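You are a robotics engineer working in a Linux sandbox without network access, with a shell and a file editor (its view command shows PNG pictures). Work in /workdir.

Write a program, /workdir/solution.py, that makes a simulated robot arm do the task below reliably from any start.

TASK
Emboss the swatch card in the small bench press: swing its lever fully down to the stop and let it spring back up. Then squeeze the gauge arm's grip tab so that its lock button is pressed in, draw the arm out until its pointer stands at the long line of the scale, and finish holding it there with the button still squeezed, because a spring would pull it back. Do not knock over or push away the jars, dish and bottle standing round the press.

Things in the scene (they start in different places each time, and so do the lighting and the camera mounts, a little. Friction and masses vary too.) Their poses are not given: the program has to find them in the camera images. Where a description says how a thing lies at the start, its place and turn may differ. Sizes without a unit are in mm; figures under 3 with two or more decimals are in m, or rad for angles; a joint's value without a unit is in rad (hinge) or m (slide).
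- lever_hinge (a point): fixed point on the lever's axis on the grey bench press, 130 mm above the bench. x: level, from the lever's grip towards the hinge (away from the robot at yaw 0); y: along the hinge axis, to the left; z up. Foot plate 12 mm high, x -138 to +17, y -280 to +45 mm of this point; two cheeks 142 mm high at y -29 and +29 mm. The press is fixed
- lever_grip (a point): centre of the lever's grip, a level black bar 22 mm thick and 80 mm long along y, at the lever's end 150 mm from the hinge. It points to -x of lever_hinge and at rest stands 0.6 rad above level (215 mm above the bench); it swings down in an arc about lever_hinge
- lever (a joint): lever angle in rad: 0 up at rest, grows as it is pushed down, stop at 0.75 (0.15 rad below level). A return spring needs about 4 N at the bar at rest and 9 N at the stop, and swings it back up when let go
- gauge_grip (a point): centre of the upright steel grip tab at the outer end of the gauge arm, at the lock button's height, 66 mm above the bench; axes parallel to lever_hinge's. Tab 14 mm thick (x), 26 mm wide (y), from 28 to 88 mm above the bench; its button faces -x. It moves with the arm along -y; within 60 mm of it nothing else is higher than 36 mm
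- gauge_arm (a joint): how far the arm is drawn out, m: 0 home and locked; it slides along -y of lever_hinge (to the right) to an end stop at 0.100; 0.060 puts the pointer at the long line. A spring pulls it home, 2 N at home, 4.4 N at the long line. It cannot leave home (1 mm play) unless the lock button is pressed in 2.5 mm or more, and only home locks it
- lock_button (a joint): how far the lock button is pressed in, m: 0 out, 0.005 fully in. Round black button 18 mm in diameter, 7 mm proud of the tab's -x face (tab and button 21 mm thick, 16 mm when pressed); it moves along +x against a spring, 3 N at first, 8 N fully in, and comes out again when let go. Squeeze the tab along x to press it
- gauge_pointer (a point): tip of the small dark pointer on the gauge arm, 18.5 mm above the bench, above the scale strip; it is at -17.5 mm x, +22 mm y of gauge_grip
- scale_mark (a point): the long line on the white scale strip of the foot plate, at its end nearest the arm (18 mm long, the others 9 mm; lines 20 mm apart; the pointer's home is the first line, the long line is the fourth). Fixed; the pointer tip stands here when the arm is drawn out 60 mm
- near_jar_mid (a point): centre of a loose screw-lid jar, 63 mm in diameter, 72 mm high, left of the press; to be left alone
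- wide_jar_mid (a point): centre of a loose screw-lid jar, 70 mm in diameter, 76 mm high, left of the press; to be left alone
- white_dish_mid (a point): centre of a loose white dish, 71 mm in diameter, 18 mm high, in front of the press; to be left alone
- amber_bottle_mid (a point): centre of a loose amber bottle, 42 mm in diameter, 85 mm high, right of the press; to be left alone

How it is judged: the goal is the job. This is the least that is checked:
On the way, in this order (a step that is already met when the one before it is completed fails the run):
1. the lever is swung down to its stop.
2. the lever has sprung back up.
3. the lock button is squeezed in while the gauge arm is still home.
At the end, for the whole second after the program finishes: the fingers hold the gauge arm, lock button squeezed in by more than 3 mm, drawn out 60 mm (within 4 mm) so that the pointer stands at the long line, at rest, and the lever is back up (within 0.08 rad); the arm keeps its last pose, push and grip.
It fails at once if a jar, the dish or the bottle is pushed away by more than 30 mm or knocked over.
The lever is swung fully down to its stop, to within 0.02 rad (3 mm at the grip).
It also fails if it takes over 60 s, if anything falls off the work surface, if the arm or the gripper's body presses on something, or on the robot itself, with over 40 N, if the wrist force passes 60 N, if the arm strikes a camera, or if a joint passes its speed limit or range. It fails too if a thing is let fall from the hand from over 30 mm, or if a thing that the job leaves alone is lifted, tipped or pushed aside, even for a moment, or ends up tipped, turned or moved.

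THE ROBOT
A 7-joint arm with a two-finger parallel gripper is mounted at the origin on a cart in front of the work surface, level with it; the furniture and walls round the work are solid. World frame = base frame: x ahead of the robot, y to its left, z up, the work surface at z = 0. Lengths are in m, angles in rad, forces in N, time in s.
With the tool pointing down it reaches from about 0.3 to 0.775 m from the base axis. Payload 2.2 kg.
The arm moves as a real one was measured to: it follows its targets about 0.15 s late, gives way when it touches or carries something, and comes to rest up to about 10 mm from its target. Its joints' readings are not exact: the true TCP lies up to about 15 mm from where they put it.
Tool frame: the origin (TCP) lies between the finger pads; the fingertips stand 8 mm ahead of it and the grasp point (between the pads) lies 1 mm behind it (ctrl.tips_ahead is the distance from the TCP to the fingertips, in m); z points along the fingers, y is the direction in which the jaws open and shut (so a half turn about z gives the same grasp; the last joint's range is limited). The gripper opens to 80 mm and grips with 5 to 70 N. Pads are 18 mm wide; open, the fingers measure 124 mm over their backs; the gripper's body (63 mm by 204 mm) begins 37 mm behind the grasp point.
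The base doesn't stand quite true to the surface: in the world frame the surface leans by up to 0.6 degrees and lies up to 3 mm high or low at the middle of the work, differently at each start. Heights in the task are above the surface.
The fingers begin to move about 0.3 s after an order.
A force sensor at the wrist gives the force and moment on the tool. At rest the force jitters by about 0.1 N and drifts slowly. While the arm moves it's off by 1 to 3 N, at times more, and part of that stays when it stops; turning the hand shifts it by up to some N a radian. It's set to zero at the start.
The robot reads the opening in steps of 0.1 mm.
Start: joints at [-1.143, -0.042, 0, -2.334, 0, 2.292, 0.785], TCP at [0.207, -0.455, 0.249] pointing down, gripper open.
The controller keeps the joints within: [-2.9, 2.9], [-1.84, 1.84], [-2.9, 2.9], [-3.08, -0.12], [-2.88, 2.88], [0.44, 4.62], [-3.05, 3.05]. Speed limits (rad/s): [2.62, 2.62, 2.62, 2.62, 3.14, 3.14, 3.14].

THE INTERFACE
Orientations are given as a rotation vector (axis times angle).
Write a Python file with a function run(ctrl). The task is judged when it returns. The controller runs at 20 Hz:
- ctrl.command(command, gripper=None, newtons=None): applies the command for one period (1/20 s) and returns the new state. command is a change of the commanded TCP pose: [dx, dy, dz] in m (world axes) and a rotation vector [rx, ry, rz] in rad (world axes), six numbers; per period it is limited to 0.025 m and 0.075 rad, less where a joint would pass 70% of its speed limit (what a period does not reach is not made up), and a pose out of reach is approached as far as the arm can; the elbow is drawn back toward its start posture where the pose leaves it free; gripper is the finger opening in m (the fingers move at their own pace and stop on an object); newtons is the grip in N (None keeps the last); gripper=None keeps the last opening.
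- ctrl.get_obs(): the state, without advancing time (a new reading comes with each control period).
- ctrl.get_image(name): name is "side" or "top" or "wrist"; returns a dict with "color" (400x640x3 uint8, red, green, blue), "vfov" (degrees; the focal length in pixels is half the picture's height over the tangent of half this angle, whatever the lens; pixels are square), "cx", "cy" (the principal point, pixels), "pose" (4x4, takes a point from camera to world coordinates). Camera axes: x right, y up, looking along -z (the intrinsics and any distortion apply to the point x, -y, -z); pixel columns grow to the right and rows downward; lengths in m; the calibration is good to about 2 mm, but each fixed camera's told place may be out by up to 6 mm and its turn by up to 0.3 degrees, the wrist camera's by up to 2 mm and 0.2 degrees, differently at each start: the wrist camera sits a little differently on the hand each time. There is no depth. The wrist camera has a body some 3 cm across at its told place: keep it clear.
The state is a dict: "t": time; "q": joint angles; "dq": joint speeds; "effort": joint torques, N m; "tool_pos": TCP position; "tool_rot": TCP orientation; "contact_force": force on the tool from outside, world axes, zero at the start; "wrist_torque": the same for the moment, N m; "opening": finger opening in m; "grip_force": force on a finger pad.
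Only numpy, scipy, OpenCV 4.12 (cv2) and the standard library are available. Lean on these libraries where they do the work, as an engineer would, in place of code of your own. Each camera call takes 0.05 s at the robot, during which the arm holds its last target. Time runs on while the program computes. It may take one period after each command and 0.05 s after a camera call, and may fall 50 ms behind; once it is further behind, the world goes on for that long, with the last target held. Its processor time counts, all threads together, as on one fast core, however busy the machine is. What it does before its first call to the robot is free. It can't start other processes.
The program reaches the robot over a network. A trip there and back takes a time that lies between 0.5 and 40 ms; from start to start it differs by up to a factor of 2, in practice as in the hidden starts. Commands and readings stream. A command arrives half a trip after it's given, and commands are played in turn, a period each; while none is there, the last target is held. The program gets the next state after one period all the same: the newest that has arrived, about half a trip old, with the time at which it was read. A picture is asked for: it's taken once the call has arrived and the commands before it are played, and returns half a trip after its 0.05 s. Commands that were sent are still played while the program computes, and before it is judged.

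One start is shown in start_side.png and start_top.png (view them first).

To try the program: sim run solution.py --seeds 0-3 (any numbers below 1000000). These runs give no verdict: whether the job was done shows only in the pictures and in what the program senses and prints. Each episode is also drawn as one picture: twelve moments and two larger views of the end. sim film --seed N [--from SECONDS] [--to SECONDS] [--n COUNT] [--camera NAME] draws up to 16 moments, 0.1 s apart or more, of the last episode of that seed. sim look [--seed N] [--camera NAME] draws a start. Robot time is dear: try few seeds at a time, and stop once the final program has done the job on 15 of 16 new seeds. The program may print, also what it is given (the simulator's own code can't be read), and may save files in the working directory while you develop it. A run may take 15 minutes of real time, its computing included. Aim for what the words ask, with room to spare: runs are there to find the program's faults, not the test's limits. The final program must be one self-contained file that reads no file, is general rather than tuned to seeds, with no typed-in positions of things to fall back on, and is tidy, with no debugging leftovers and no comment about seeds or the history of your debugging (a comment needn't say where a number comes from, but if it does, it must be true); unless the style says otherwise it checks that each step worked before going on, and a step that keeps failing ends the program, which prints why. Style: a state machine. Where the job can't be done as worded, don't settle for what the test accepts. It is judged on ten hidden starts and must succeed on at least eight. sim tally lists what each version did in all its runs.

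View /workdir/start_side.png

View /workdir/start_top.png

```bash
cd /workdir; ls -la; sim --help; sim run --help; sim look --help; sim film --help; nproc; python3 -c "import cv2,scipy,matplotlib;print(cv2.__version__)"
```

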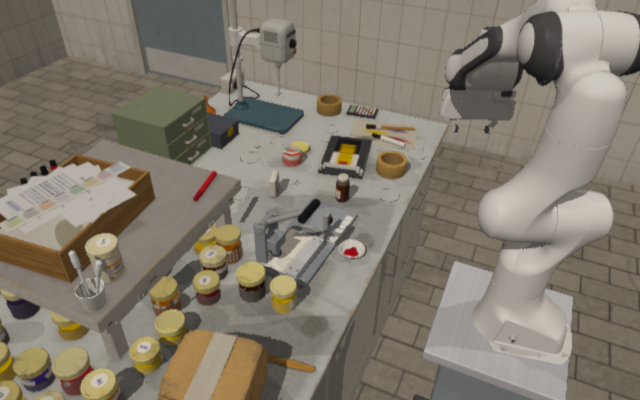

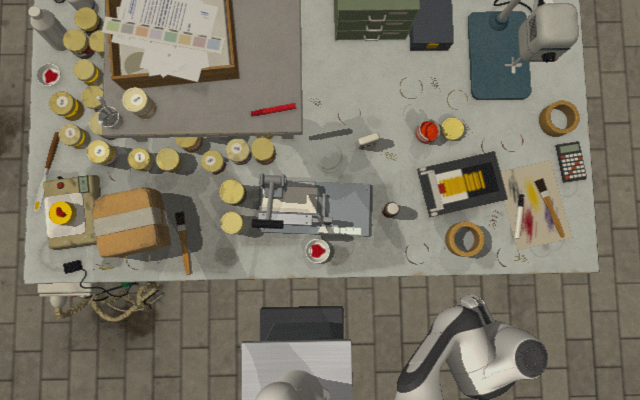

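```text
total 748
drwxr-xr-x  3 agent agent   4096 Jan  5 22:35 .
drwxr-xr-x 23 root  root    4096 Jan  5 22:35 ..
drwxr-xr-x  2 agent agent   4096 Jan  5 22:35 pics
-rw-r--r--  1 agent agent 324198 Jan  1  1970 start_side.png
-rw-r--r--  1 agent agent 423665 Jan  1  1970 start_top.png
usage: sim [-h] {run,look,film,tally} ...

positional arguments:
  {run,look,film,tally}

options:
  -h, --help            show this help message and exit
usage: sim run [-h] [--seeds SEEDS] [--film] program

positional arguments:
  program

options:
  -h, --help     show this help message and exit
  --seeds SEEDS
  --film
usage: sim look [-h] [--seed SEED] [--camera CAMERA]

options:
  -h, --help       show this help message and exit
  --seed SEED
  --camera CAMERA
usage: sim film [-h] [--seed SEED] [--from START] [--to STOP] [--n N]
                [--camera CAMERA]

options:
  -h, --help       show this help message and exit
  --seed SEED
  --from START
  --to STOP
  --n N
  --camera CAMERA
4
Traceback (most recent call last):
  File "<string>", line 1, in <module>
    import cv2,scipy,matplotlib;print(cv2.__version__)
    ^^^^^^^^^^^^^^^^^^^^^^^^^^^
ModuleNotFoundError: No module named 'matplotlib'
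```

```bash
cd /workdir; for s in 0 1 2 3; do sim look --seed $s; done; sim look --seed 0 --camera wrist; ls pics; python3 -c "
import cv2,numpy as np
a=cv2.imread('start_top.png')[150:280,210:410];b=cv2.imread('start_side.png')[170:300,210:410]
cv2.imwrite('z.png',cv2.resize(np.vstack([a,b]),None,fx=5,fy=5,interpolation=cv2.INTER_CUBIC))"
```

View /workdir/z.png

```text
picture: /workdir/pics/look_1.png
picture: /workdir/pics/look_2.png
picture: /workdir/pics/look_3.png
picture: /workdir/pics/look_4.png
picture: /workdir/pics/look_5.png
look_1.png
look_2.png
look_3.png
look_4.png
look_5.png
```

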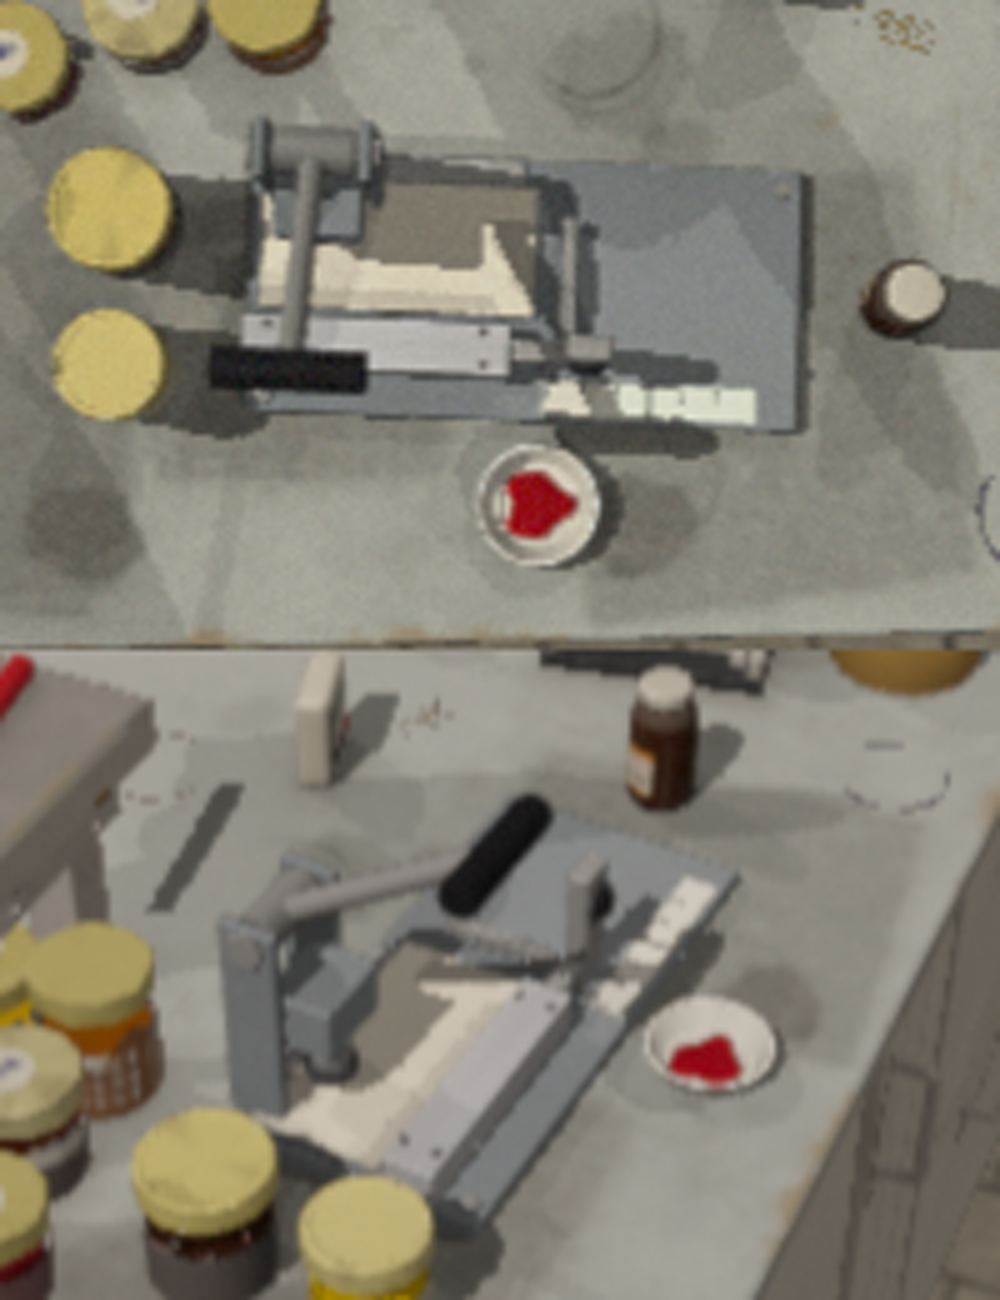

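View /workdir/pics/look_1.png

View /workdir/pics/look_2.png

View /workdir/pics/look_3.png

View /workdir/pics/look_5.png

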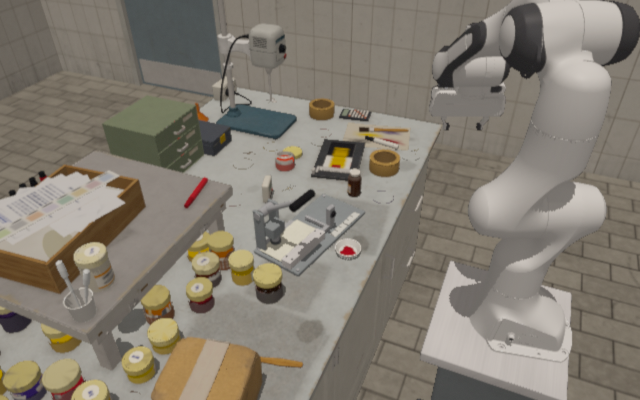

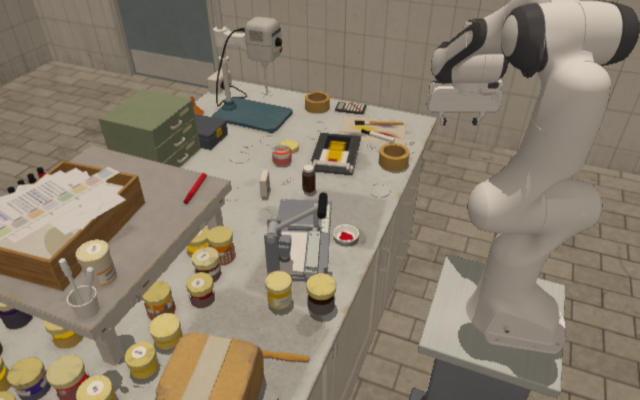

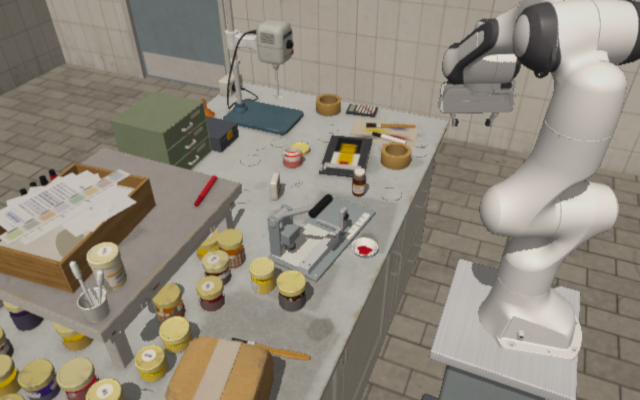

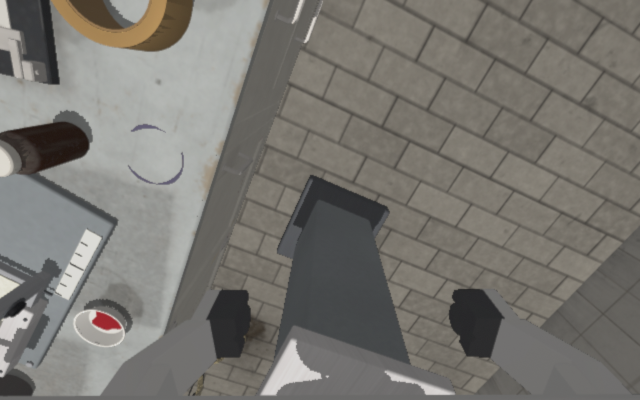

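```bash
cd /workdir; mkdir -p data; cat > probe0.py <<'E'
import numpy as np, pickle, time
from scipy.spatial.transform import Rotation as R
def run(ctrl):
    np.set_printoptions(precision=4,suppress=True)
    o=ctrl.get_obs()
    d={n:ctrl.get_image(n) for n in('top','side','wrist')}; d['obs']=o
    T=np.eye(4);T[:3,:3]=R.from_rotvec(o['tool_rot']).as_matrix();T[:3,3]=o['tool_pos']
    name='data/s_%d.pkl'%(abs(d['top']['pose'][0,3])*1e7)
    print(name,o,T,ctrl.tips_ahead)
    for n in('top','side','wrist'): print(n,{k:v for k,v in d[n].items() if k!='color'})
    print(np.linalg.inv(T)@d['wrist']['pose'])
    pickle.dump(d,open(name,'wb'))
E
sim run probe0.py --seeds 0-1; for s in 1 3 4 5 6 7 8 9 10 11 12 13; do sim look --seed $s --camera top; done; ls data pics
```

```text
seed 0: ran (1.53 s)
  peaks (forces smoothed over 0.04 s; joint_speed as a share of its limit): {'wrist_N': 0.07, 'joint_speed': 0.0}
  printed:
    data/s_4247166.pkl {'t': 0.0, 'q': array([-1.1431, -0.0423,  0.0002, -2.3362, -0.    ,  2.2924,  0.7854]), 'dq': array([-0.0013, -0.0005, -0.0009, -0.    ,  0.0009,  0.002 ,  0.0004]), 'effort': array([ -0.077 , -26.9168,  -0.1021,  21.1158,   0.4676,   2.3842,
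             0.0489]), 'tool_pos': array([ 0.2071, -0.4542,  0.2486]), 'tool_rot': array([-2.6417,  1.6988,  0.0021]), 'contact_force': array([0., 0., 0.]), 'wrist_torque': array([-0.0027, -0.0017, -0.004 ]), 'grip_force': 0.0, 'opening': 0.08054599999999999} [[ 0.4149 -0.9099 -0.0007  0.2071]
     [-0.9099 -0.4149  0.0014 -0.4542]
     [-0.0016  0.     -1.      0.2486]
     [ 0.      0.      0.      1.    ]] 0.008
    top {'vfov': 43.81941371154647, 'cx': 318.2624011496857, 'cy': 201.56115335648994, 'pose': array([[ 0.0027,  0.9966, -0.0825,  0.4247],
           [-1.    ,  0.0023, -0.0041, -0.0532],
           [-0.0039,  0.0826,  0.9966,  1.4569],
           [ 0.    ,  0.    ,  0.    ,  1.    ]])}
    side {'vfov': 42.84249449605995, 'cx': 311.3607254811615, 'cy': 199.06004605507934, 'pose': array([[-0.9148,  0.2347, -0.3287,  0.0759],
           [-0.4037, -0.5586,  0.7245,  0.8872],
           [-0.0136,  0.7955,  0.6058,  0.9509],
           [ 0.    ,  0.    ,  0.    ,  1.    ]])}
    wrist {'vfov': 69.17714147078541, 'cx': 324.3037583996851, 'cy': 195.2547002314564, 'pose': array([[-0.9097,  0.3856,  0.154 ,  0.2482],
           [-0.4152, -0.8441, -0.3392, -0.5242],
           [-0.0008, -0.3725,  0.928 ,  0.3327],
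           [ 0.    ,  0.    ,  0.    ,  1.    ]])}
    [[ 0.0004  0.9286  0.3711  0.0806]
     [ 1.     -0.0006  0.0006 -0.0083]
     [ 0.0008  0.3711 -0.9286 -0.0843]
     [ 0.      0.      0.      1.    ]]
seed 1: ran (1.51 s)
  peaks (forces smoothed over 0.04 s; joint_speed as a share of its limit): {'wrist_N': 0.09, 'joint_speed': 0.0}
  printed:
    data/s_4362463.pkl {'t': 0.0, 'q': array([-1.1431, -0.0423,  0.0001, -2.3363,  0.    ,  2.2924,  0.7854]), 'dq': array([-0.0012, -0.0003,  0.0013,  0.001 ,  0.0007,  0.0002,  0.0006]), 'effort': array([  0.2032, -26.955 ,   0.1893,  21.1039,   0.4721,   2.3835,
             0.048 ]), 'tool_pos': array([ 0.2071, -0.4542,  0.2486]), 'tool_rot': array([-2.6417,  1.6988,  0.0021]), 'contact_force': array([0., 0., 0.]), 'wrist_torque': array([ 0.004 , -0.009 ,  0.0027]), 'grip_force': 0.0, 'opening': 0.08054599999999999} [[ 0.4149 -0.9099 -0.0007  0.2071]
     [-0.9099 -0.4149  0.0014 -0.4542]
     [-0.0016  0.     -1.      0.2486]
     [ 0.      0.      0.      1.    ]] 0.008
    top {'vfov': 43.81941371154647, 'cx': 318.2624011496857, 'cy': 201.56115335648994, 'pose': array([[-0.0192,  0.9986, -0.0499,  0.4362],
           [-0.9998, -0.0189,  0.0071, -0.055 ],
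           [ 0.0062,  0.05  ,  0.9987,  1.4503],
           [ 0.    ,  0.    ,  0.    ,  1.    ]])}
    side {'vfov': 42.84249449605995, 'cx': 311.3607254811615, 'cy': 199.06004605507934, 'pose': array([[-0.9221,  0.2405, -0.3032,  0.1013],
           [-0.387 , -0.5688,  0.7257,  0.898 ],
           [ 0.0021,  0.7865,  0.6176,  0.9689],
           [ 0.    ,  0.    ,  0.    ,  1.    ]])}
    wrist {'vfov': 69.17714147078541, 'cx': 324.3037583996851, 'cy': 195.2547002314564, 'pose': array([[-0.9097,  0.3856,  0.154 ,  0.2482],
           [-0.4152, -0.8441, -0.3392, -0.5243],
           [-0.0008, -0.3725,  0.928 ,  0.3327],
           [ 0.    ,  0.    ,  0.    ,  1.    ]])}
    [[ 0.0003  0.9286  0.3711  0.0806]
     [ 1.     -0.0006  0.0006 -0.0083]
     [ 0.0008  0.3711 -0.9286 -0.0843]
     [ 0.      0.      0.      1.    ]]
2 run
picture: /workdir/pics/look_6.png
picture: /workdir/pics/look_7.png
picture: /workdir/pics/look_8.png
picture: /workdir/pics/look_9.png
picture: /workdir/pics/look_10.png
picture: /workdir/pics/look_11.png
picture: /workdir/pics/look_12.png
picture: /workdir/pics/look_13.png
picture: /workdir/pics/look_14.png
picture: /workdir/pics/look_15.png
picture: /workdir/pics/look_16.png
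picture: /workdir/pics/look_17.png
data:
s_4247166.pkl
s_4362463.pkl

pics:
look_1.png
look_10.png
look_11.png
look_12.png
look_13.png
look_14.png
look_15.png
look_16.png
look_17.png
look_2.png
look_3.png
look_4.png
look_5.png
look_6.png
look_7.png
look_8.png
look_9.png
```

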